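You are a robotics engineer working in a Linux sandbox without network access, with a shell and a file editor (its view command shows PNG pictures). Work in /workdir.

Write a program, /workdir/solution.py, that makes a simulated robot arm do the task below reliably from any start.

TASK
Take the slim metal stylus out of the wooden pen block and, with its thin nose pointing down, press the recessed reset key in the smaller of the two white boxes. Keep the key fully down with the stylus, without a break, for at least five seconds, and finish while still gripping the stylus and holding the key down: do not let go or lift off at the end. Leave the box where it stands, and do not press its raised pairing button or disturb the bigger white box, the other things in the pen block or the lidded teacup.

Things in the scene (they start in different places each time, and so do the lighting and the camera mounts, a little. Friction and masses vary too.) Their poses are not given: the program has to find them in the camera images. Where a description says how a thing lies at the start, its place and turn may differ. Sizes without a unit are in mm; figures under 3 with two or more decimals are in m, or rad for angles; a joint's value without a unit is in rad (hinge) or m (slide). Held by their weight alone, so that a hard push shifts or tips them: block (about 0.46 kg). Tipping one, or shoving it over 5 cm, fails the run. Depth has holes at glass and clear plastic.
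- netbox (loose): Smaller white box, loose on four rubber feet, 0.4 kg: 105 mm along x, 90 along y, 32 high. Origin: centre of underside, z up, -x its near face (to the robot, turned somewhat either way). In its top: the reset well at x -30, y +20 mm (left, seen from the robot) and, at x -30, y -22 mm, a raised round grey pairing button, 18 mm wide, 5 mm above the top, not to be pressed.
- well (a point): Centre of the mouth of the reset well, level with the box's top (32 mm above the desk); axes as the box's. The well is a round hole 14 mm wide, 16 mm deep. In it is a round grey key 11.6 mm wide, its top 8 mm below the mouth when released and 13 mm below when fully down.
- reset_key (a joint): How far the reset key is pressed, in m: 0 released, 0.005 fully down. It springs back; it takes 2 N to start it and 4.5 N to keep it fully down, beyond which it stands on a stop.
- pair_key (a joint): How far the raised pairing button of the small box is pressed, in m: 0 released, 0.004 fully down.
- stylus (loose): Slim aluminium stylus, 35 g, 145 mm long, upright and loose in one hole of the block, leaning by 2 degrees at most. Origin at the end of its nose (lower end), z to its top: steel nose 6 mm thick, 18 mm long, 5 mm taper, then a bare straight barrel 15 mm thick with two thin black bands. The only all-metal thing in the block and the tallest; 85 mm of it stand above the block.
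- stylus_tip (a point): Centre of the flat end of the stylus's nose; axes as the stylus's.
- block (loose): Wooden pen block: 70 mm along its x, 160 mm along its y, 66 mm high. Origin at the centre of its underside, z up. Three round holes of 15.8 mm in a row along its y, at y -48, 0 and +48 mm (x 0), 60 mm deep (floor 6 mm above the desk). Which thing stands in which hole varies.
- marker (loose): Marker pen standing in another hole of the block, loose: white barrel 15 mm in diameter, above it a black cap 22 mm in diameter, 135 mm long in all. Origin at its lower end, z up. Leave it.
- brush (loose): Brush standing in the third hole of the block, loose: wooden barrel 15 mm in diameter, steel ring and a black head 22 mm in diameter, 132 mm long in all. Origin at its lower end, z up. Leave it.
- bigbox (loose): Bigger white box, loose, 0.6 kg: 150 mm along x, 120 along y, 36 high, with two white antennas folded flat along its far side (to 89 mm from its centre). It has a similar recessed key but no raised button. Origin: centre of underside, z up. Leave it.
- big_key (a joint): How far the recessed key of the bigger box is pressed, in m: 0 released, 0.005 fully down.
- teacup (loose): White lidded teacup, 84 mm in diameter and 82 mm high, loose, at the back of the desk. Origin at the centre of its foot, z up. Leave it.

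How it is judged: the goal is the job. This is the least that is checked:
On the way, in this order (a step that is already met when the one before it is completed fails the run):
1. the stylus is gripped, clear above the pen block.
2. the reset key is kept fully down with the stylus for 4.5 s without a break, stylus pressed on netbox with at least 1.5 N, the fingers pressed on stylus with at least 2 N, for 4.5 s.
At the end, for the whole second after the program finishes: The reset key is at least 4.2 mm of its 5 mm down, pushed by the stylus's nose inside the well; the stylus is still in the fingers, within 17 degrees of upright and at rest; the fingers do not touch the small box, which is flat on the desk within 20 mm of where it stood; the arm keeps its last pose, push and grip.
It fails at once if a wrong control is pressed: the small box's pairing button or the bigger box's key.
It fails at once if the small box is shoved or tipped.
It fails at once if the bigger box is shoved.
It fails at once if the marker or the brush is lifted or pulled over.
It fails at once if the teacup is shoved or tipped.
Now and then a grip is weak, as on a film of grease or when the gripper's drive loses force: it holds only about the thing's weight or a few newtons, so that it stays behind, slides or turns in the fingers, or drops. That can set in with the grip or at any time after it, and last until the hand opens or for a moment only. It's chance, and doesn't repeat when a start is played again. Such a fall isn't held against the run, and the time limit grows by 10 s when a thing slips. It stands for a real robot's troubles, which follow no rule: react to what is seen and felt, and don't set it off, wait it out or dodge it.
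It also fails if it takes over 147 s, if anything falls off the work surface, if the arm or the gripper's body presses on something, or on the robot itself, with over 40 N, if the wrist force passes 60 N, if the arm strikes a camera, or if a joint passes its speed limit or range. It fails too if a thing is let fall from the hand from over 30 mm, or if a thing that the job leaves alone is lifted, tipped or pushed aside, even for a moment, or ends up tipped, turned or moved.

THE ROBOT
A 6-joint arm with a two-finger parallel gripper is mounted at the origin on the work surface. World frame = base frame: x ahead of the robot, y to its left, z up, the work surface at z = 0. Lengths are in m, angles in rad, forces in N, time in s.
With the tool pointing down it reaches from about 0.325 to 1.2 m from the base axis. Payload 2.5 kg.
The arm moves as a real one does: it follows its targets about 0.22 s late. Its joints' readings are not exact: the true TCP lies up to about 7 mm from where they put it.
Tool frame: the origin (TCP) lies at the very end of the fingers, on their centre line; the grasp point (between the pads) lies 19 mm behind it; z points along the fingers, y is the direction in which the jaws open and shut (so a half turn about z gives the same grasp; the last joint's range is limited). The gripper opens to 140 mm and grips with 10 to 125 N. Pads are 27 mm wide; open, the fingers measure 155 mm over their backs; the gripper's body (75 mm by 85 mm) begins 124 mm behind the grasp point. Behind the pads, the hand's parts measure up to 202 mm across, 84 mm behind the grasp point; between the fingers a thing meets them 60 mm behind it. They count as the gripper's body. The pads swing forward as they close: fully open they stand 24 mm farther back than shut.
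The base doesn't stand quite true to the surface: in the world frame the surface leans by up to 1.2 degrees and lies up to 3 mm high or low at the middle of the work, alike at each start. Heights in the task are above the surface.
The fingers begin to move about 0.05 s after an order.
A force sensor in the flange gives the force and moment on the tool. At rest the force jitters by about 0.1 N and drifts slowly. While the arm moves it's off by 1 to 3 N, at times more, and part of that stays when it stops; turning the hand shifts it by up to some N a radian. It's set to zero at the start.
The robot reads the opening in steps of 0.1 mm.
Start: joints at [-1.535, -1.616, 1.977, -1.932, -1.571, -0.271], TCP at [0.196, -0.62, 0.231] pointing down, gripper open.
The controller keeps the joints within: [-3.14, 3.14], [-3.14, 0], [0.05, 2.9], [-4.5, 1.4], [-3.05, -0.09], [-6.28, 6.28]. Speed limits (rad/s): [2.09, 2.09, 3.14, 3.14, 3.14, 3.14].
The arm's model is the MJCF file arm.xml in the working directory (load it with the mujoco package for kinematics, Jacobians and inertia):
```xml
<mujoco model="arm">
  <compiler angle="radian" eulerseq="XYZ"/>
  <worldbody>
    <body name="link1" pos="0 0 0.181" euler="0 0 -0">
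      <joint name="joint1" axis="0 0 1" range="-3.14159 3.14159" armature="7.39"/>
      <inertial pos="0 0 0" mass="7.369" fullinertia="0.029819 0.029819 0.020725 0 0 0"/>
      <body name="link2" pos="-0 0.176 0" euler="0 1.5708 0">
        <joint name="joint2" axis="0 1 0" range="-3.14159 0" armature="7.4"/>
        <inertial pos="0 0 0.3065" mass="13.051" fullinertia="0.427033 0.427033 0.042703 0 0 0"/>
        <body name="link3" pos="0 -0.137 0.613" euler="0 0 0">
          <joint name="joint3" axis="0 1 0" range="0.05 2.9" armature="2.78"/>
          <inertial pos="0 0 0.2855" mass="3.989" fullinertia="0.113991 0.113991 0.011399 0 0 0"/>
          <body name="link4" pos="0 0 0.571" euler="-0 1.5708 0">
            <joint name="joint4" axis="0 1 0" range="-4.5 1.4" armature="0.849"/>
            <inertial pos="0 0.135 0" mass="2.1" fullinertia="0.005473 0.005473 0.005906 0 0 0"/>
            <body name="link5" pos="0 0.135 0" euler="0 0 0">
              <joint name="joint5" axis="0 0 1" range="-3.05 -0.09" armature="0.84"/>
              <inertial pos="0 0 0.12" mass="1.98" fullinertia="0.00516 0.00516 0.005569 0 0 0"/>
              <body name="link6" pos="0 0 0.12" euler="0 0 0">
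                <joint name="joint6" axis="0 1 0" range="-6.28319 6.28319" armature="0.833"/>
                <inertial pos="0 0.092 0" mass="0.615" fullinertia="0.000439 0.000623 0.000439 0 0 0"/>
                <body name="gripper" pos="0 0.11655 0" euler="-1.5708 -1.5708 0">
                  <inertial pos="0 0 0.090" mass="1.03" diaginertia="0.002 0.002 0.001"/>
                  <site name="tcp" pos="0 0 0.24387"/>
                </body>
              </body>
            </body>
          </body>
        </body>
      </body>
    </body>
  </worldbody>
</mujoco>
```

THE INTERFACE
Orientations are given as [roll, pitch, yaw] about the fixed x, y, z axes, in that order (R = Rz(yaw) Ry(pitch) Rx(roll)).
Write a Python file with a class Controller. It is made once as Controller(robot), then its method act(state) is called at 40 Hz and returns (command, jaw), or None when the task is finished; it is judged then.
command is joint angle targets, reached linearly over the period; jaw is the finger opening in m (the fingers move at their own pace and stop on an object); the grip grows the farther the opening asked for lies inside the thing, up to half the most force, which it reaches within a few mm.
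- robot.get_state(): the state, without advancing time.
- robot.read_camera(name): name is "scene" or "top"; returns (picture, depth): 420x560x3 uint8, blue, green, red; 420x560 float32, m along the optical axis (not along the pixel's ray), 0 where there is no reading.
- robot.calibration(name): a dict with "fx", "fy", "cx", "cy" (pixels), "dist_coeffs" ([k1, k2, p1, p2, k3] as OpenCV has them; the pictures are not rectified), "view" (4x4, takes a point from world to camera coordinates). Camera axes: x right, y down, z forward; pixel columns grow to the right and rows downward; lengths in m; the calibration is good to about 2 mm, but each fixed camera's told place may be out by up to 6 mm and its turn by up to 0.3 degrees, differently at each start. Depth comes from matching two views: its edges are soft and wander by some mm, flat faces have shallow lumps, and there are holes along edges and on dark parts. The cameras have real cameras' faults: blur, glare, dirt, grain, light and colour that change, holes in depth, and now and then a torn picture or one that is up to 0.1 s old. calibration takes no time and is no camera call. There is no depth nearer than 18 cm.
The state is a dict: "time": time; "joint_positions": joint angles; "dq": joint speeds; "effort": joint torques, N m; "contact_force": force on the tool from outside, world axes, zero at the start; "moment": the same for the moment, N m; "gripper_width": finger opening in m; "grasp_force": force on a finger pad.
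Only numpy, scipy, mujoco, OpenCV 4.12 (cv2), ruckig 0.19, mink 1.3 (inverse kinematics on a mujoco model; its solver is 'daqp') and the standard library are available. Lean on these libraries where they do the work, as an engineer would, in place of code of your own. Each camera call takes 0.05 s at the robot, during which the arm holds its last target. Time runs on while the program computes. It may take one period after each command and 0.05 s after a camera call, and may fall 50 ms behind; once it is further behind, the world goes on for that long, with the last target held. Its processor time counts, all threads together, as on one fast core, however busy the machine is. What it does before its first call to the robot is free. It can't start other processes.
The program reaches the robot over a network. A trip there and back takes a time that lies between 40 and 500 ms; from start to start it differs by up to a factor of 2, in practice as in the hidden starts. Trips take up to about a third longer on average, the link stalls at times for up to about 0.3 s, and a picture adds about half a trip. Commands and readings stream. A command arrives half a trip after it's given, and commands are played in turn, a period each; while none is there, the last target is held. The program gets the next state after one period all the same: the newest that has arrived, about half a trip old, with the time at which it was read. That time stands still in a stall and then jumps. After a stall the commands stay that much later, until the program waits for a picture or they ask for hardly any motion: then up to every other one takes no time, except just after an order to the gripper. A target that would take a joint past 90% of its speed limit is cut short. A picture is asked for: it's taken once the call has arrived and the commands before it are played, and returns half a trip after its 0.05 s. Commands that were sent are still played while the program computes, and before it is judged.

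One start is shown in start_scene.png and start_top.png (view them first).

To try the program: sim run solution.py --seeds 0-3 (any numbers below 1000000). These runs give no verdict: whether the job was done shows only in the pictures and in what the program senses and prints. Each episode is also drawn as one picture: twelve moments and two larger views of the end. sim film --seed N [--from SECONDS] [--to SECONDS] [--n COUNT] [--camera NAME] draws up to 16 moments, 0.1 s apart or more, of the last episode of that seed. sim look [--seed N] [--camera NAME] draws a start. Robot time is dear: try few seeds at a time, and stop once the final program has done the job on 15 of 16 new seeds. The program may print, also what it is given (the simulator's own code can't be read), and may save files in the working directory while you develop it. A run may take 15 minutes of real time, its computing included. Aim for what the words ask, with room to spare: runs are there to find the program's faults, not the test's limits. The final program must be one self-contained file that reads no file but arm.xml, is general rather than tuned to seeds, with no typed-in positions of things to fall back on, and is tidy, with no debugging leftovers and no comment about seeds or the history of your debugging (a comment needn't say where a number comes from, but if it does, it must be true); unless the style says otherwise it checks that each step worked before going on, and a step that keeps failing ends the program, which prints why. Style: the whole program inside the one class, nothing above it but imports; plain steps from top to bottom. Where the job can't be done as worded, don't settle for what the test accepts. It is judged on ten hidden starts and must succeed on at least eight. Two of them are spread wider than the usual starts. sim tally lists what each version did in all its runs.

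View /workdir/start_scene.png

View /workdir/start_top.png

```bash
cd /workdir; ls -la; cat arm.xml; sim --help; sim run --help; sim look --help; sim film --help; nproc; python -V
```

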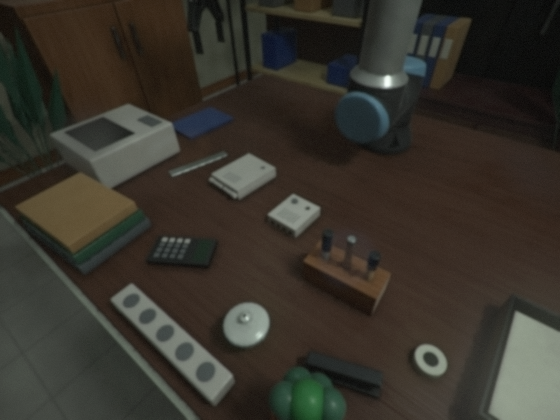

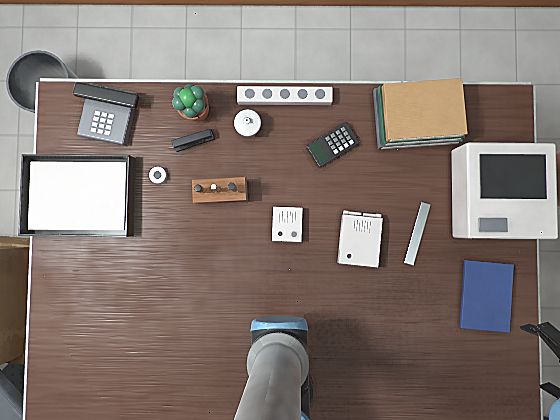

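```text
total 580
drwxr-xr-x  3 agent agent   4096 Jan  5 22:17 .
drwxr-xr-x 23 root  root    4096 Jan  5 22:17 ..
-rw-r--r--  1 agent agent   1916 Jan  1  1970 arm.xml
drwxr-xr-x  2 agent agent   4096 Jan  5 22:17 pics
-rw-r--r--  1 agent agent 291510 Jan  1  1970 start_scene.png
-rw-r--r--  1 agent agent 278700 Jan  1  1970 start_top.png
<mujoco model="arm">
  <compiler angle="radian" eulerseq="XYZ"/>
  <worldbody>
    <body name="link1" pos="0 0 0.181" euler="0 0 -0">
      <joint name="joint1" axis="0 0 1" range="-3.14159 3.14159" armature="7.39"/>
      <inertial pos="0 0 0" mass="7.369" fullinertia="0.029819 0.029819 0.020725 0 0 0"/>
      <body name="link2" pos="-0 0.176 0" euler="0 1.5708 0">
        <joint name="joint2" axis="0 1 0" range="-3.14159 0" armature="7.4"/>
        <inertial pos="0 0 0.3065" mass="13.051" fullinertia="0.427033 0.427033 0.042703 0 0 0"/>
        <body name="link3" pos="0 -0.137 0.613" euler="0 0 0">
          <joint name="joint3" axis="0 1 0" range="0.05 2.9" armature="2.78"/>
          <inertial pos="0 0 0.2855" mass="3.989" fullinertia="0.113991 0.113991 0.011399 0 0 0"/>
          <body name="link4" pos="0 0 0.571" euler="-0 1.5708 0">
            <joint name="joint4" axis="0 1 0" range="-4.5 1.4" armature="0.849"/>
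            <inertial pos="0 0.135 0" mass="2.1" fullinertia="0.005473 0.005473 0.005906 0 0 0"/>
            <body name="link5" pos="0 0.135 0" euler="0 0 0">
              <joint name="joint5" axis="0 0 1" range="-3.05 -0.09" armature="0.84"/>
              <inertial pos="0 0 0.12" mass="1.98" fullinertia="0.00516 0.00516 0.005569 0 0 0"/>
              <body name="link6" pos="0 0 0.12" euler="0 0 0">
                <joint name="joint6" axis="0 1 0" range="-6.28319 6.28319" armature="0.833"/>
                <inertial pos="0 0.092 0" mass="0.615" fullinertia="0.000439 0.000623 0.000439 0 0 0"/>
                <body name="gripper" pos="0 0.11655 0" euler="-1.5708 -1.5708 0">
                  <inertial pos="0 0 0.090" mass="1.03" diaginertia="0.002 0.002 0.001"/>
                  <site name="tcp" pos="0 0 0.24387"/>
                </body>
              </body>
            </body>
          </body>
        </body>
      </body>
    </body>
  </worldbody>
</mujoco>usage: sim [-h] {run,look,film,tally} ...

positional arguments:
  {run,look,film,tally}

options:
  -h, --help            show this help message and exit
usage: sim run [-h] [--seeds SEEDS] [--film] program

positional arguments:
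  program

options:
  -h, --help     show this help message and exit
  --seeds SEEDS
  --film
usage: sim look [-h] [--seed SEED] [--camera CAMERA]

options:
  -h, --help       show this help message and exit
  --seed SEED
  --camera CAMERA
usage: sim film [-h] [--seed SEED] [--from START] [--to STOP] [--n N]
                [--camera CAMERA]

options:
  -h, --help       show this help message and exit
  --seed SEED
  --from START
  --to STOP
  --n N
  --camera CAMERA
4
Python 3.13.15
```

```bash
cd /workdir; mkdir -p data; cat > grab.py <<'E'
import numpy as np, pickle, os, time
class Controller:
    def __init__(s, robot):
        s.r=robot
    def act(s, st):
        d={'st':st}
        for c in ('top','scene'):
            d[c]=[]
            for i in range(8):
                d[c].append(s.r.read_camera(c))
            d[c+'_cal']=s.r.calibration(c)
            print(s.r.get_state()['time'])
        print(st, d['top_cal'], d['scene_cal'])
        n='data/g_%d.pkl'%int(abs(d['top_cal']['view'][0][3])*1e7)
        print(n)
        pickle.dump(d,open(n,'wb'))
        return None
E
time sim run grab.py --seeds 0-5; ls -la data pics
```

```text
seed 0: ran (15.6 s)
  peaks (forces smoothed over 0.04 s; joint_speed as a share of its limit): {'wrist_N': 0.03, 'joint_speed': 0.0}
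  printed:
    6.7417
    14.05
    {'time': 0.0, 'joint_positions': array([-1.53500116, -1.61630037,  1.9774019 , -1.93189959, -1.57079929,
           -0.27100267]), 'dq': array([ 0.00079372, -0.00031596, -0.0014618 , -0.00017107, -0.00124437,
            0.00021753]), 'effort': array([ 9.50193399e-01, -4.12805192e+01, -4.43945652e+01, -4.24395291e+00,
            4.27237260e-02,  7.68560450e-03]), 'contact_force': array([0., 0., 0.]), 'moment': array([-4.58049591e-05, -6.44490408e-04,  3.89858950e-04]), 'grasp_force': 0.0, 'gripper_width': 0.139965} {'fx': 380.340625, 'fy': 380.340625, 'cx': 280.6375, 'cy': 210.405625, 'dist_coeffs': array([0., 0., 0., 0., 0.]), 'view': array([[-0.00725275, -0.99992838,  0.00951974, -0.01736385],
           [-0.99824536,  0.0066804 , -0.05883518,  0.58054674],
           [ 0.05876737, -0.00992976, -0.99822232,  1.15916153],
           [ 0.        ,  0.        ,  0.        ,  1.        ]])} {'fx': 306.53000000000003, 'fy': 306.53000000000003, 'cx': 284.53999999999996, 'cy': 218.32, 'dist_coeffs': array([0., 0., 0., 0., 0.]), 'view': array([[-0.6576291 ,  0.75321582,  0.0137801 ,  0.37561386],
           [ 0.52174932,  0.46857914, -0.71288936, -0.2594712 ],
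           [-0.54341661, -0.46162703, -0.70114112,  1.07599071],
           [ 0.        ,  0.        ,  0.        ,  1.        ]])}
    data/g_173638.pkl
seed 1: ran (14.68 s)
  peaks (forces smoothed over 0.04 s; joint_speed as a share of its limit): {'wrist_N': 0.03, 'joint_speed': 0.0}
  printed:
    6.4
    13.125
    {'time': 0.0, 'joint_positions': array([-1.53499988, -1.6162992 ,  1.97740013, -1.93190086, -1.57079893,
           -0.2709993 ]), 'dq': array([ 2.37685401e-05,  2.26809124e-04, -1.29758488e-03,  2.45983234e-04,
            8.98170017e-04,  1.18903921e-03]), 'effort': array([ 9.54397646e-01, -4.13059423e+01, -4.43849697e+01, -4.24107372e+00,
            6.41476302e-02,  1.79848585e-02]), 'contact_force': array([0., 0., 0.]), 'moment': array([0.00747001, 0.00497972, 0.00281478]), 'grasp_force': 0.0, 'gripper_width': 0.139965} {'fx': 380.340625, 'fy': 380.340625, 'cx': 280.6375, 'cy': 210.405625, 'dist_coeffs': array([0., 0., 0., 0., 0.]), 'view': array([[-0.02010748, -0.99978443,  0.00517505,  0.00465603],
           [-0.99744343,  0.01970485, -0.06869001,  0.57615523],
           [ 0.06857323, -0.00654301, -0.99762463,  1.17594246],
           [ 0.        ,  0.        ,  0.        ,  1.        ]])} {'fx': 306.53000000000003, 'fy': 306.53000000000003, 'cx': 284.53999999999996, 'cy': 218.32, 'dist_coeffs': array([0., 0., 0., 0., 0.]), 'view': array([[-0.61797494,  0.78611926,  0.01111176,  0.34653429],
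           [ 0.53828679,  0.43336849, -0.72279947, -0.2774675 ],
           [-0.57302208, -0.44069065, -0.69096849,  1.0570893 ],
           [ 0.        ,  0.        ,  0.        ,  1.        ]])}
    data/g_46560.pkl
seed 2: ran (12.47 s)
  peaks (forces smoothed over 0.04 s; joint_speed as a share of its limit): {'wrist_N': 0.03, 'joint_speed': 0.0}
  printed:
    5.2917
    10.9583
    {'time': 0.0, 'joint_positions': array([-1.53499817, -1.61629916,  1.97740094, -1.93189971, -1.57080031,
           -0.27099828]), 'dq': array([-0.00011508, -0.00046835,  0.00036124,  0.00069405,  0.00035867,
           -0.00060117]), 'effort': array([ 9.50263047e-01, -4.13230319e+01, -4.43953229e+01, -4.24433941e+00,
            4.44829159e-02, -1.40348671e-02]), 'contact_force': array([0., 0., 0.]), 'moment': array([-0.00011467,  0.00108523,  0.00081836]), 'grasp_force': 0.0, 'gripper_width': 0.139965} {'fx': 380.340625, 'fy': 380.340625, 'cx': 280.6375, 'cy': 210.405625, 'dist_coeffs': array([0., 0., 0., 0., 0.]), 'view': array([[ 0.01508917, -0.9993453 ,  0.03288298, -0.02969396],
           [-0.99783033, -0.0171578 , -0.06356296,  0.58226682],
           [ 0.06408555, -0.03185253, -0.99743594,  1.18273594],
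           [ 0.        ,  0.        ,  0.        ,  1.        ]])} {'fx': 306.53000000000003, 'fy': 306.53000000000003, 'cx': 284.53999999999996, 'cy': 218.32, 'dist_coeffs': array([0., 0., 0., 0., 0.]), 'view': array([[-0.65619246,  0.75450224, -0.01174017,  0.39596384],
           [ 0.52180552,  0.44246684, -0.72934361, -0.26475883],
           [-0.54509675, -0.48471586, -0.68404683,  1.07904719],
           [ 0.        ,  0.        ,  0.        ,  1.        ]])}
    data/g_296939.pkl
seed 3: ran (11.65 s)
  peaks (forces smoothed over 0.04 s; joint_speed as a share of its limit): {'wrist_N': 0.03, 'joint_speed': 0.0}
  printed:
    5.0417
    10.125
    {'time': 0.0, 'joint_positions': array([-1.53499941, -1.61629939,  1.97739967, -1.93189985, -1.57079722,
           -0.27099997]), 'dq': array([-0.00029844,  0.00058684, -0.00022495,  0.00091568, -0.00053594,
           -0.0003397 ]), 'effort': array([ 9.34036366e-01, -4.13517443e+01, -4.43996906e+01, -4.22258856e+00,
            5.36316627e-02, -2.84968041e-03]), 'contact_force': array([0., 0., 0.]), 'moment': array([-0.00588072,  0.00092108,  0.00448302]), 'grasp_force': 0.0, 'gripper_width': 0.139965} {'fx': 380.340625, 'fy': 380.340625, 'cx': 280.6375, 'cy': 210.405625, 'dist_coeffs': array([0., 0., 0., 0., 0.]), 'view': array([[ 0.02331433, -0.99972611, -0.00203482, -0.008417  ],
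           [-0.999158  , -0.02323225, -0.03381638,  0.55949603],
           [ 0.03375984,  0.00282151, -0.99942599,  1.2002859 ],
           [ 0.        ,  0.        ,  0.        ,  1.        ]])} {'fx': 306.53000000000003, 'fy': 306.53000000000003, 'cx': 284.53999999999996, 'cy': 218.32, 'dist_coeffs': array([0., 0., 0., 0., 0.]), 'view': array([[-6.44671903e-01,  7.64458763e-01, -9.67451328e-04,
             3.86593955e-01],
           [ 5.30039218e-01,  4.46072066e-01, -7.21164433e-01,
            -2.70312771e-01],
           [-5.50868918e-01, -4.65427235e-01, -6.92763253e-01,
             1.07631835e+00],
           [ 0.00000000e+00,  0.00000000e+00,  0.00000000e+00,
             1.00000000e+00]])}
    data/g_84169.pkl
seed 4: ran (15.57 s)
  peaks (forces smoothed over 0.04 s; joint_speed as a share of its limit): {'wrist_N': 0.03, 'joint_speed': 0.0}
  printed:
    7.0417
    13.9417
    {'time': 0.0, 'joint_positions': array([-1.53499958, -1.61629915,  1.97740058, -1.93189883, -1.57079866,
           -0.27100006]), 'dq': array([ 0.00011526,  0.00029419, -0.00066349, -0.00020467, -0.00082988,
            0.00048238]), 'effort': array([ 9.46881940e-01, -4.13380745e+01, -4.43997775e+01, -4.23665107e+00,
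            2.71444439e-02, -1.06786719e-02]), 'contact_force': array([0., 0., 0.]), 'moment': array([ 0.0010432 , -0.00195112,  0.00913029]), 'grasp_force': 0.0, 'gripper_width': 0.139965} {'fx': 380.340625, 'fy': 380.340625, 'cx': 280.6375, 'cy': 210.405625, 'dist_coeffs': array([0., 0., 0., 0., 0.]), 'view': array([[ 0.01184392, -0.99989884, -0.00787569, -0.00836809],
           [-0.99733135, -0.01124532, -0.07213687,  0.58152541],
           [ 0.07204101,  0.00870906, -0.99736365,  1.17738738],
           [ 0.        ,  0.        ,  0.        ,  1.        ]])} {'fx': 306.53000000000003, 'fy': 306.53000000000003, 'cx': 284.53999999999996, 'cy': 218.32, 'dist_coeffs': array([0., 0., 0., 0., 0.]), 'view': array([[-6.23245901e-01,  7.82025733e-01, -5.46825162e-04,
             3.38390489e-01],
           [ 5.26136902e-01,  4.18794334e-01, -7.40129223e-01,
            -2.56716446e-01],
           [-5.78571091e-01, -4.61570209e-01, -6.72464449e-01,
             1.10100289e+00],
           [ 0.00000000e+00,  0.00000000e+00,  0.00000000e+00,
             1.00000000e+00]])}
    data/g_83680.pkl
seed 5: ran (15.82 s)
  peaks (forces smoothed over 0.04 s; joint_speed as a share of its limit): {'wrist_N': 0.03, 'joint_speed': 0.0}
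  printed:
    6.8833
    14.2
    {'time': 0.0, 'joint_positions': array([-1.53499931, -1.6163005 ,  1.97740025, -1.93190179, -1.57079842,
           -0.27100166]), 'dq': array([ 5.39497749e-04,  1.20561201e-03, -8.89618680e-04, -7.01441289e-04,
            2.71698263e-05,  2.00026849e-04]), 'effort': array([ 9.48799642e-01, -4.13736078e+01, -4.44191963e+01, -4.22771521e+00,
            2.19409421e-02,  8.95667975e-03]), 'contact_force': array([0., 0., 0.]), 'moment': array([-0.00878691, -0.00309045, -0.00074965]), 'grasp_force': 0.0, 'gripper_width': 0.139965} {'fx': 380.340625, 'fy': 380.340625, 'cx': 280.6375, 'cy': 210.405625, 'dist_coeffs': array([0., 0., 0., 0., 0.]), 'view': array([[-0.0158351 , -0.9995597 ,  0.025093  , -0.00945219],
           [-0.99842636,  0.01445694, -0.05418297,  0.56816771],
           [ 0.05379634, -0.02591151, -0.99821568,  1.17458133],
           [ 0.        ,  0.        ,  0.        ,  1.        ]])} {'fx': 306.53000000000003, 'fy': 306.53000000000003, 'cx': 284.53999999999996, 'cy': 218.32, 'dist_coeffs': array([0., 0., 0., 0., 0.]), 'view': array([[-0.67452101,  0.73789272,  0.02314603,  0.40532097],
           [ 0.49996225,  0.47964365, -0.72109619, -0.24482052],
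           [-0.54319348, -0.47482239, -0.69244822,  1.06296539],
           [ 0.        ,  0.        ,  0.        ,  1.        ]])}
    data/g_94521.pkl
6 run
data:
total 154376
drwxr-xr-x 2 agent agent     4096 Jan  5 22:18 .
drwxr-xr-x 4 agent agent     4096 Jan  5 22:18 ..
-rw-r--r-- 1 agent agent 26345237 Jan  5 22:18 g_173638.pkl
-rw-r--r-- 1 agent agent 26345237 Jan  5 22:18 g_296939.pkl
-rw-r--r-- 1 agent agent 26345237 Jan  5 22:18 g_46560.pkl
-rw-r--r-- 1 agent agent 26345237 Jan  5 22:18 g_83680.pkl
-rw-r--r-- 1 agent agent 26345237 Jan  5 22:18 g_84169.pkl
-rw-r--r-- 1 agent agent 26345237 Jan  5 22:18 g_94521.pkl

pics:
total 8
drwxr-xr-x 2 agent agent 4096 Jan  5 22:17 .
drwxr-xr-x 4 agent agent 4096 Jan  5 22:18 ..

real	0m31.138s
user	0m0.029s
sys	0m0.000s
```

```bash
cd /workdir/data; i=0; for n in 173638 46560 296939 84169 83680 94521; do mv g_$n.pkl s$i.pkl; i=$((i+1)); done; cd ..; cat > v.py <<'E'
import pickle, numpy as np, cv2
D=[pickle.load(open(f'data/s{i}.pkl','rb')) for i in range(6)]
for c in ('top','scene'):
    ims=[d[c][0][0] for d in D]
    cv2.imwrite(f'pics/all_{c}.png',np.vstack([np.hstack(ims[:3]),np.hstack(ims[3:])]))
def cloud(dep,cal):
    v,u=np.mgrid[:420,:560]
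    P=np.stack([(u-cal['cx'])/cal['fx']*dep,(v-cal['cy'])/cal['fy']*dep,dep],-1)
    T=np.linalg.inv(cal['view']); return P@T[:3,:3].T+T[:3,3]
d=D[0]
for c,(x0,y0) in (('top',(180,150)),('scene',(195,145))):
    w,h=(220,130) if c=='top' else (220,175)
    out=[]
    deps=np.array([x[1] for x in d[c]]); deps[deps==0]=np.nan
    for im,dep in ((d[c][0][0],deps[0]),(np.mean([x[0] for x in d[c]],0).astype(np.uint8),np.nanmedian(deps,0))):
        z=cloud(dep,d[c+'_cal'])[...,2]
        zc=cv2.applyColorMap(np.nan_to_num(np.clip((z+.02)/.18*255,0,255)).astype(np.uint8),cv2.COLORMAP_TURBO); zc[np.isnan(z)]=0
        out.append(np.hstack([cv2.resize(a[y0:y0+h,x0:x0+w],None,fx=4,fy=4,interpolation=cv2.INTER_NEAREST) for a in (im,zc)]))
    cv2.imwrite(f'pics/z_{c}.png',np.vstack(out))
E
python v.py 2>/dev/null
```

View /workdir/pics/all_top.png

View /workdir/pics/all_scene.png

View /workdir/pics/z_top.png

View /workdir/pics/z_scene.png

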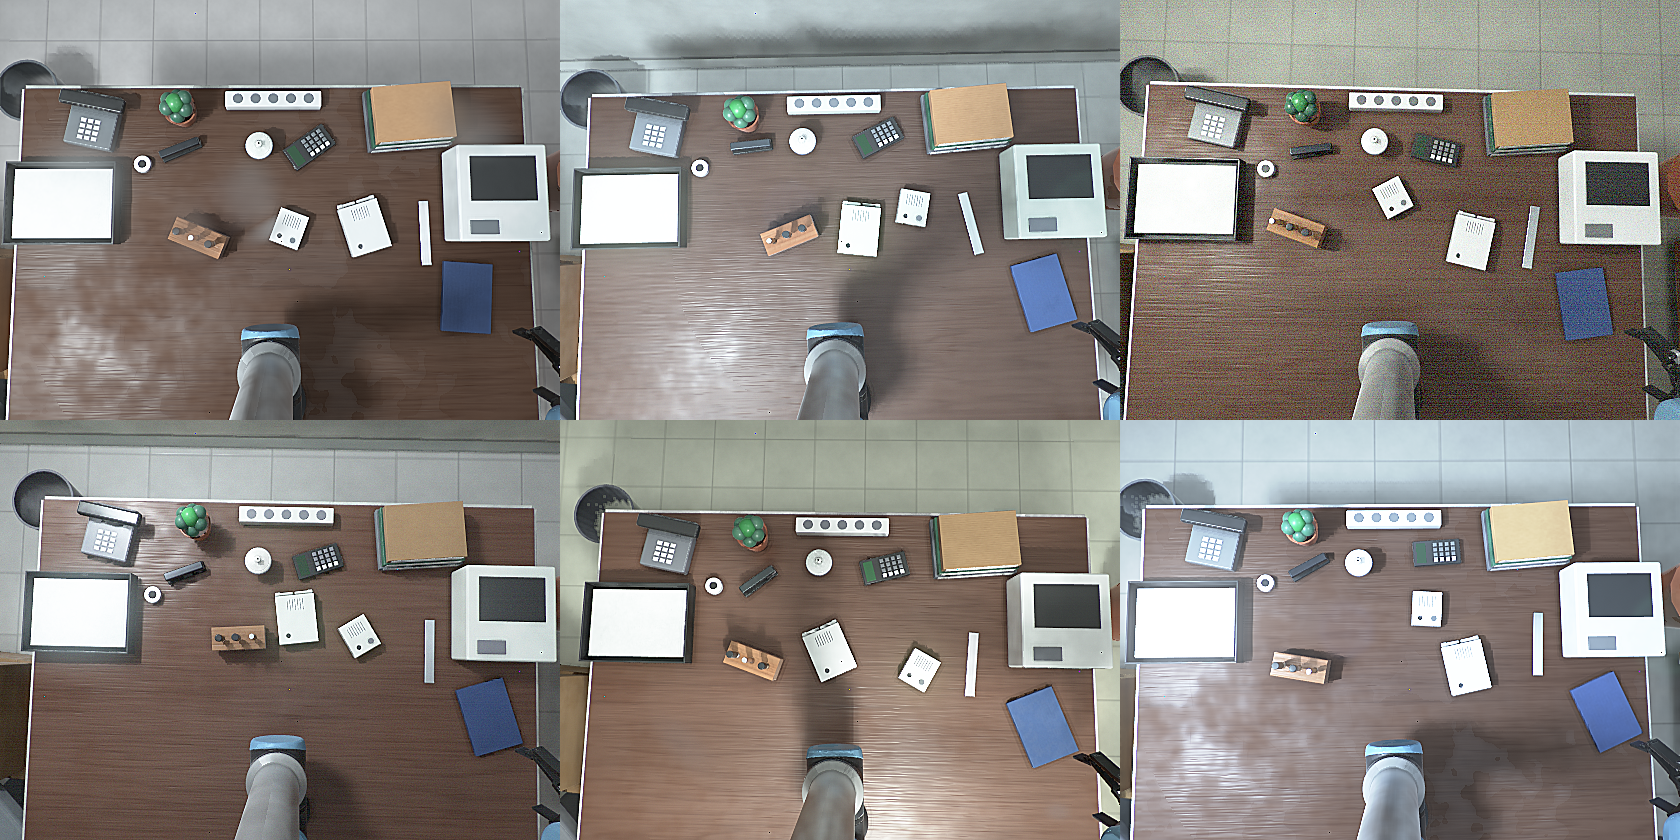

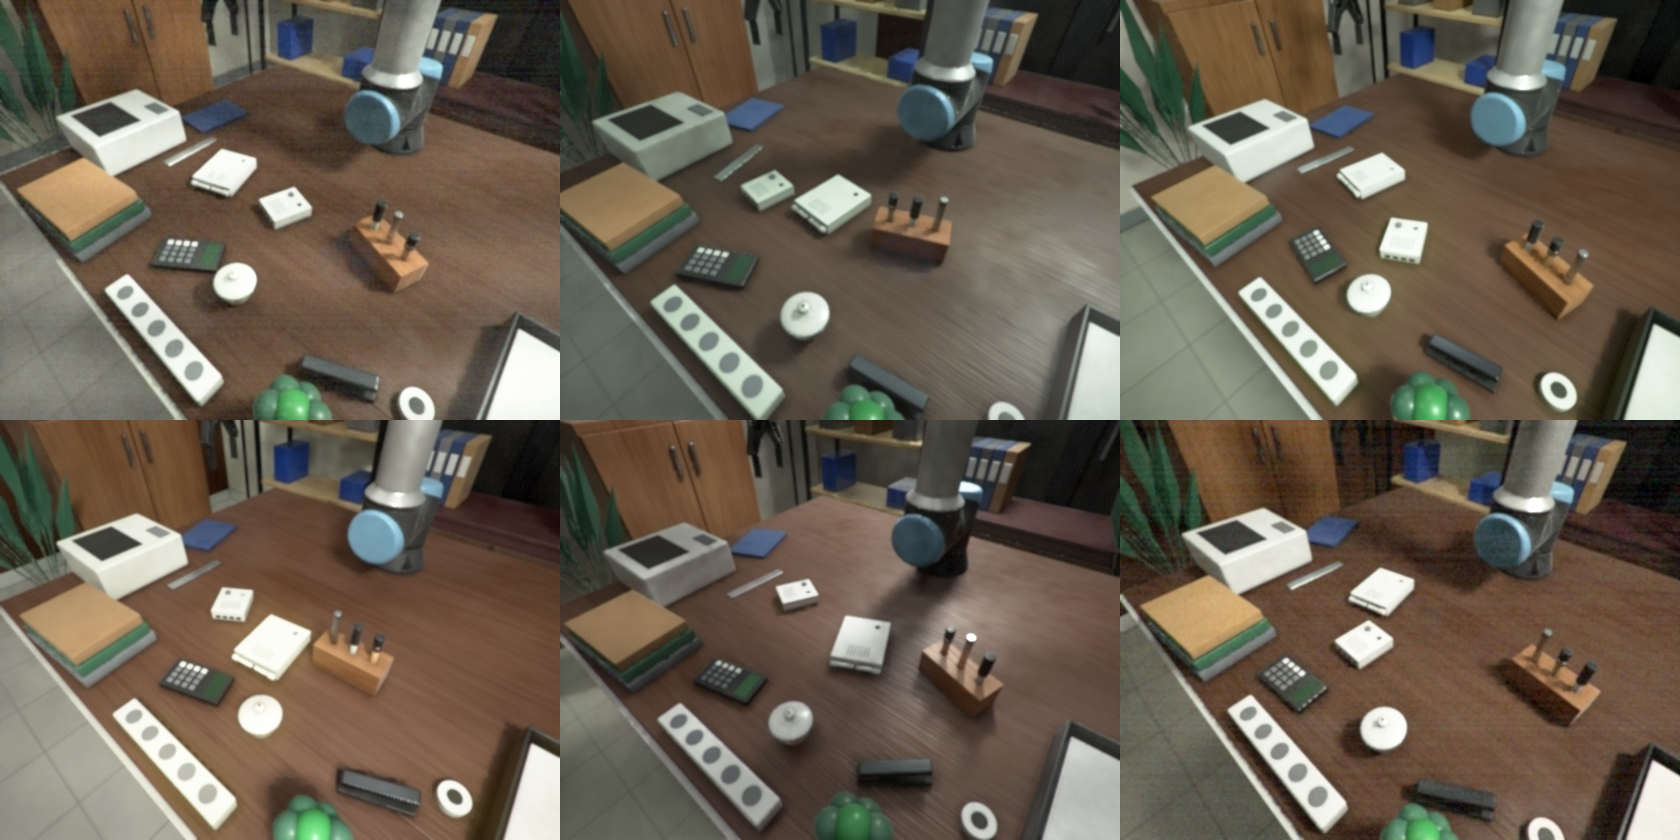

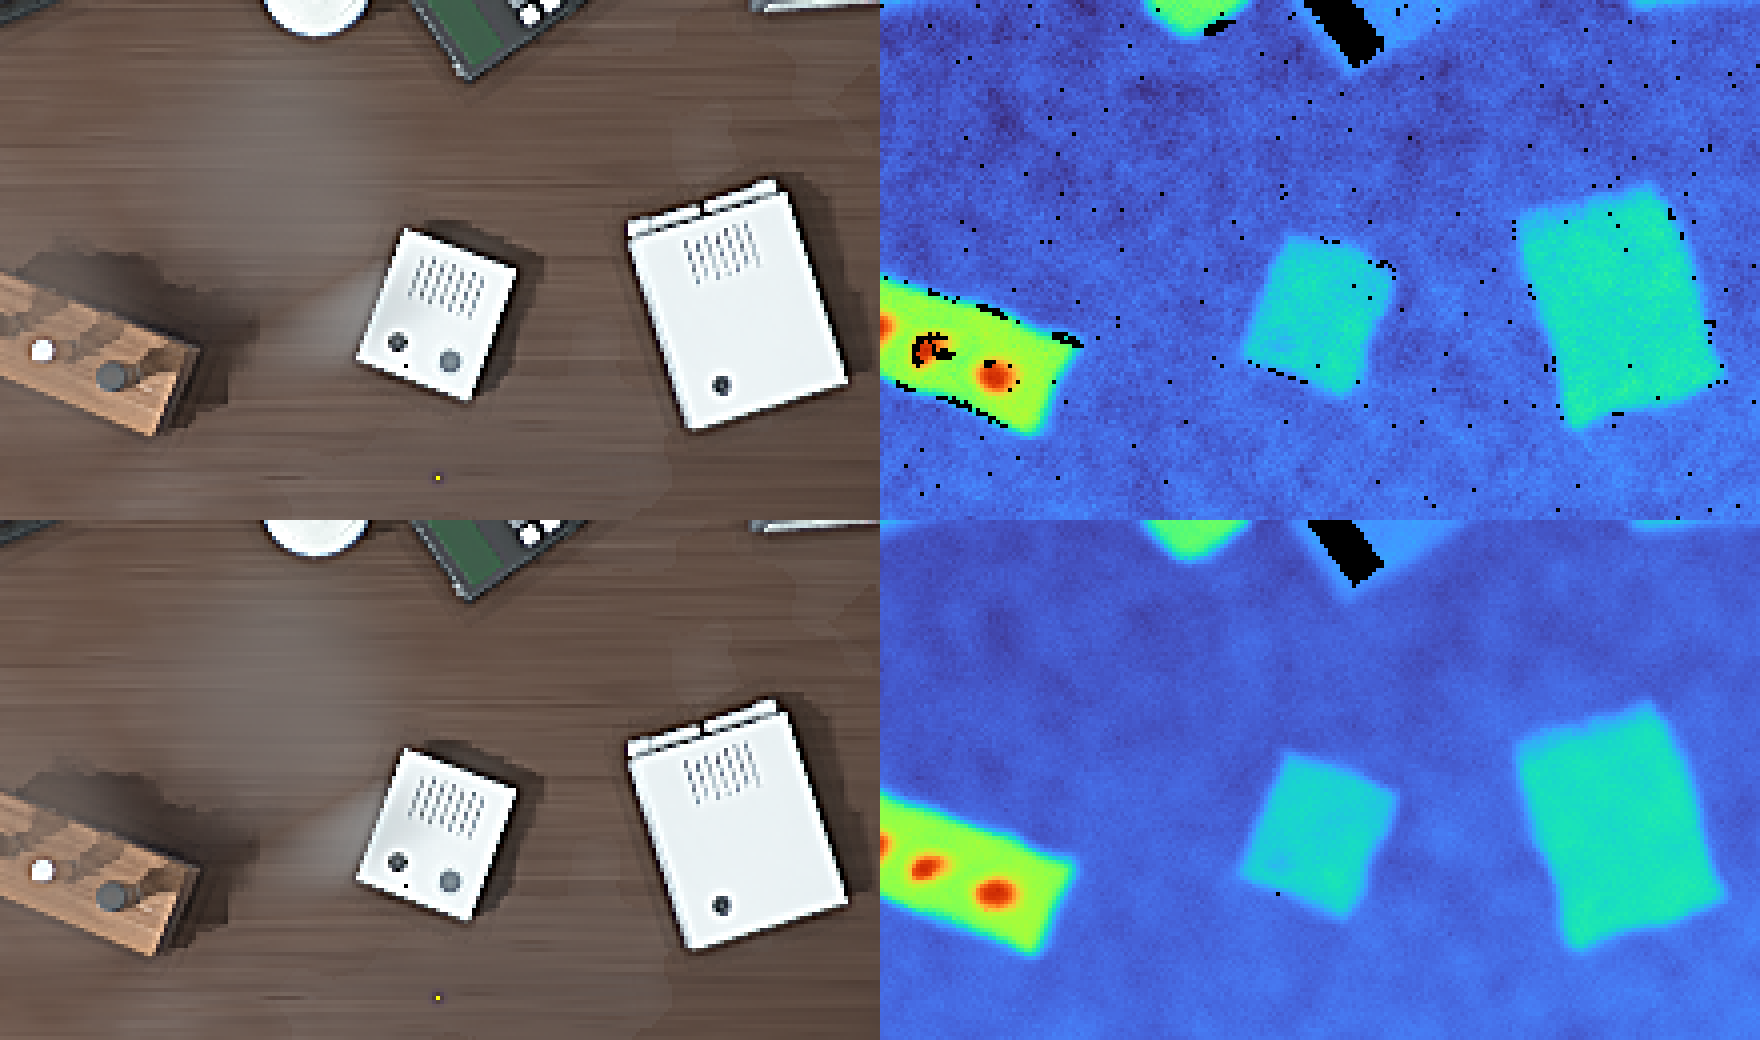

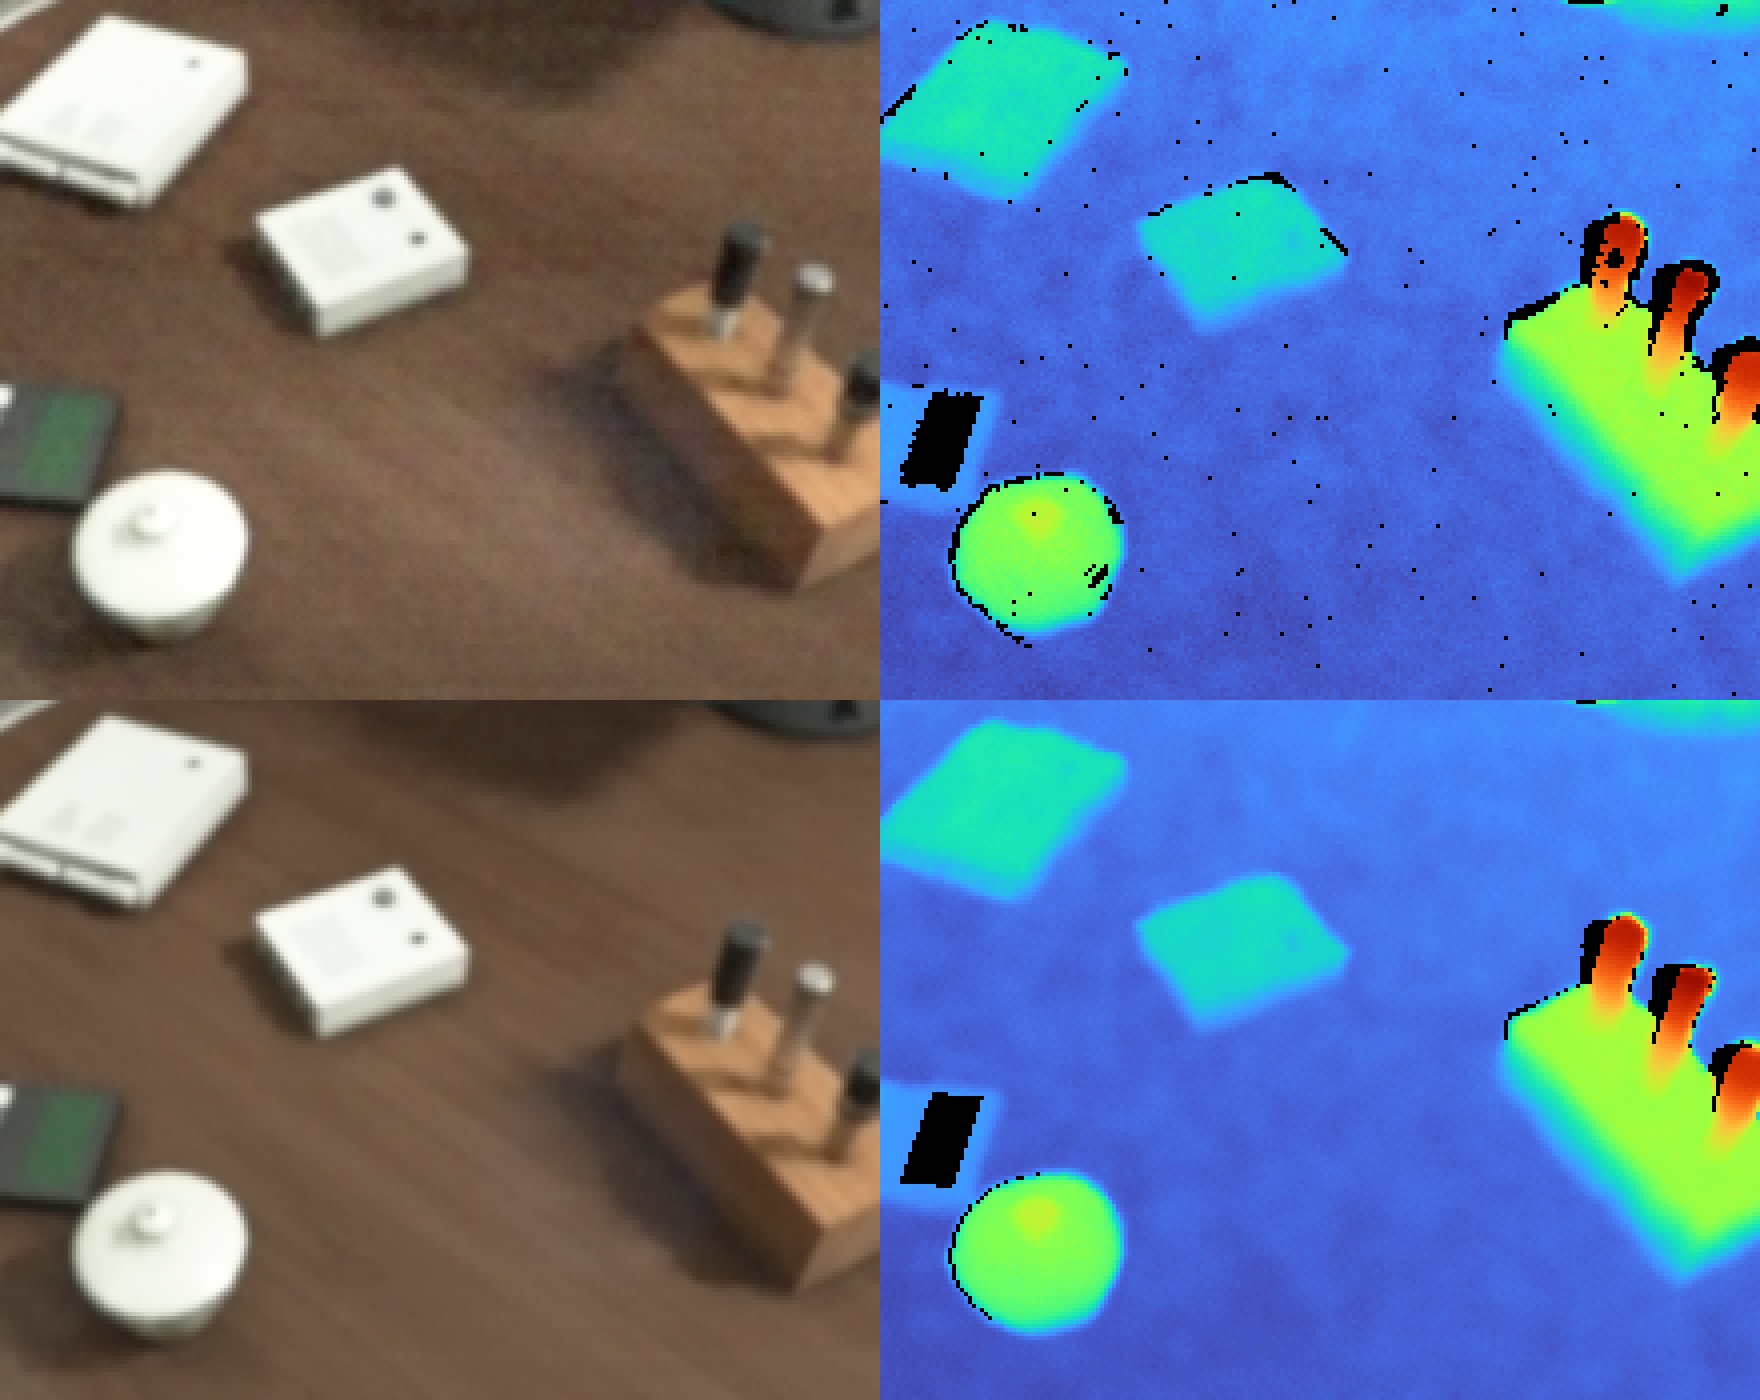

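```bash
cd /workdir; cat > p.py <<'E'
import pickle, numpy as np, cv2
from scipy import ndimage as ni
np.set_printoptions(precision=4,suppress=True,linewidth=160)
def cloud(dep,cal):
    v,u=np.mgrid[:420,:560]
    P=np.stack([(u-cal['cx'])/cal['fx']*dep,(v-cal['cy'])/cal['fy']*dep,dep],-1)
    T=np.linalg.inv(cal['view']); return P@T[:3,:3].T+T[:3,3]
def proj(p,cal):
    c=np.asarray(p)@cal['view'][:3,:3].T+cal['view'][:3,3]
    return np.stack([c[...,0]/c[...,2]*cal['fx']+cal['cx'],c[...,1]/c[...,2]*cal['fy']+cal['cy']],-1)
def plane(P):
    p=P[::3,::3].reshape(-1,3); p=p[(p[:,0]>.25)&(p[:,0]<.8)&(abs(p[:,1])<.45)&(abs(p[:,2])<.04)]
    A=np.c_[p[:,:2],np.ones(len(p))]; k=np.ones(len(p),bool)
    for t in (.015,.008,.005,.004):
        c=np.linalg.lstsq(A[k],p[k,2],rcond=None)[0]; k=abs(A@c-p[:,2])<t
    return c,np.std((A@c-p[:,2])[k])
if __name__=='__main__':
  rows=[]
  for i in range(6):
    d=pickle.load(open(f'data/s{i}.pkl','rb')); row=[]
    for c in ('top','scene'):
        cal=d[c+'_cal']
        deps=np.array([x[1] for x in d[c]]); deps[deps==0]=np.nan
        P=cloud(np.nanmedian(deps,0),cal); pl,s=plane(P)
        print(i,c,np.linalg.inv(cal['view'])[:3,3],pl[:2],round(pl@[.5,0,1],4),round(s,4),np.array([plane(cloud(x,cal))[0]@[.5,0,1] for x in deps[:4]]))
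        H=P[...,2]-P[...,:2]@pl[:2]-pl[2]
        im=np.median([x[0] for x in d[c]],0).astype(np.uint8)
        for h,sz in ((.032,(.09,.105)),(.066,(.07,.16))):
            L,n=ni.label(ni.binary_opening(abs(H-h)<.009,iterations=2))
            for j in range(1,n+1):
                q=P[L==j]
                (x,y),(a,b),t=cv2.minAreaRect(q[:,:2].astype(np.float32))
                if abs(np.sort([a,b])-sz).max()<.02:
                    print('    ',h,np.array([x,y,a,b,t,np.median(H[L==j])]))
                    if c=='top': d[h]=(x,y)
            x,y=d[h]; g=np.linspace(.1,-.1,280); X,Y=np.meshgrid(x+g,y+g,indexing='ij')
            hh=h if h<.05 else .151
            uv=proj(np.stack([X,Y,pl[0]*X+pl[1]*Y+pl[2]+hh],-1),cal).astype(np.float32)
            row.append(cv2.remap(im,uv[...,0],uv[...,1],cv2.INTER_CUBIC))
    rows.append(np.vstack(row))
  cv2.imwrite('pics/o.png',np.hstack(rows))
E
python p.py 2>/dev/null
```

View /workdir/pics/o.png

```text
0 top [ 0.5113 -0.0097  1.1914] [-0.0172 -0.0061] 0.0014 0.0017 [0.0015 0.0015 0.0015 0.0015]
     0.032 [ 0.5261 -0.0473  0.089   0.1005 68.4134  0.0314]
     0.066 [ 0.499   0.224   0.1547  0.067  70.3217  0.0667]
0 scene [0.9671 0.3354 0.5643] [-0.0211 -0.0038] 0.0034 0.0011 [0.0034 0.0034 0.0035 0.0034]
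     0.032 [ 0.5121 -0.0529  0.1002  0.1098 69.8692  0.0319]
     0.066 [ 0.487   0.2205  0.1657  0.0767 67.5851  0.0664]
1 top [0.4941 0.001  1.2127] [-0.0176 -0.0022] -0.0084 0.0017 [-0.0082 -0.0082 -0.0083 -0.0083]
     0.032 [ 0.5844 -0.2348  0.0931  0.1023 80.5125  0.0313]
     0.066 [ 0.5028  0.1524  0.0663  0.1587 20.4293  0.0668]
1 scene [0.9692 0.3137 0.526 ] [-0.0166 -0.0045] -0.0027 0.001 [-0.0028 -0.0027 -0.0027 -0.0028]
     0.032 [ 0.5856 -0.246   0.1052  0.1105 78.2095  0.0312]
     0.066 [ 0.506   0.1403  0.0794  0.1609 19.9898  0.0656]
2 top [0.5057 0.018  1.2177] [-0.0129 -0.0064] 0.0062 0.0017 [0.0064 0.0063 0.0062 0.0061]
     0.032 [ 0.6248  0.0073  0.1018  0.0843 29.2388  0.0317]
     0.066 [ 0.5236  0.2966  0.1565  0.0637 71.369   0.0653]
2 scene [0.9862 0.3414 0.5497] [-0.0161 -0.0021] -0.0042 0.0012 [-0.0043 -0.0042 -0.0042 -0.0042]
     0.032 [ 0.6107  0.0057  0.1154  0.0916 29.8346  0.0319]
     0.066 [ 0.5106  0.2966  0.1644  0.0796 72.2894  0.0664]
3 top [0.5187 0.0012 1.2185] [-0.0166 -0.0112] 0.0138 0.0017 [0.0138 0.0138 0.0139 0.0138]
     0.032 [ 0.5476 -0.2383  0.1043  0.0904 32.2317  0.0313]
     0.066 [0.5327 0.1304 0.0655 0.1528 5.4318 0.066 ]
3 scene [0.9854 0.326  0.5511] [-0.0148 -0.009 ] 0.0011 0.0011 [0.0011 0.0012 0.0011 0.0012]
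     0.032 [ 0.5469 -0.2387  0.1149  0.0933 31.8267  0.0321]
     0.066 [0.5296 0.1362 0.0797 0.1633 4.0254 0.0658]
4 top [ 0.4953 -0.0121  1.2162] [-0.0189 -0.0077] -0.0056 0.0018 [-0.0056 -0.0055 -0.0056 -0.0054]
     0.032 [ 0.4602 -0.2469  0.0917  0.1047 55.6253  0.0311]
     0.066 [ 0.4855  0.2674  0.1607  0.0681 69.1403  0.0658]
4 scene [0.983  0.3511 0.5506] [-0.0195 -0.0066] 0.0047 0.0011 [0.0046 0.0048 0.0048 0.0047]
     0.032 [ 0.4614 -0.2519  0.1056  0.1065 63.5818  0.0309]
     0.066 [ 0.4825  0.2675  0.1638  0.0808 70.5093  0.066 ]
5 top [0.5039 0.0128 1.2035] [-0.017  -0.0074] -0.0011 0.0017 [-0.001  -0.0011 -0.0009 -0.001 ]
     0.032 [ 0.6357 -0.1003  0.0843  0.1067 83.16    0.0307]
     0.066 [ 0.4599  0.2865  0.1555  0.0642 80.1935  0.066 ]
5 scene [0.9732 0.3231 0.5501] [-0.0196 -0.0096] 0.0042 0.0011 [0.0042 0.0043 0.0042 0.0041]
     0.032 [ 0.637  -0.1036  0.0983  0.1119 85.7495  0.0314]
     0.066 [ 0.4571  0.2833  0.1623  0.0801 80.2394  0.0659]
```

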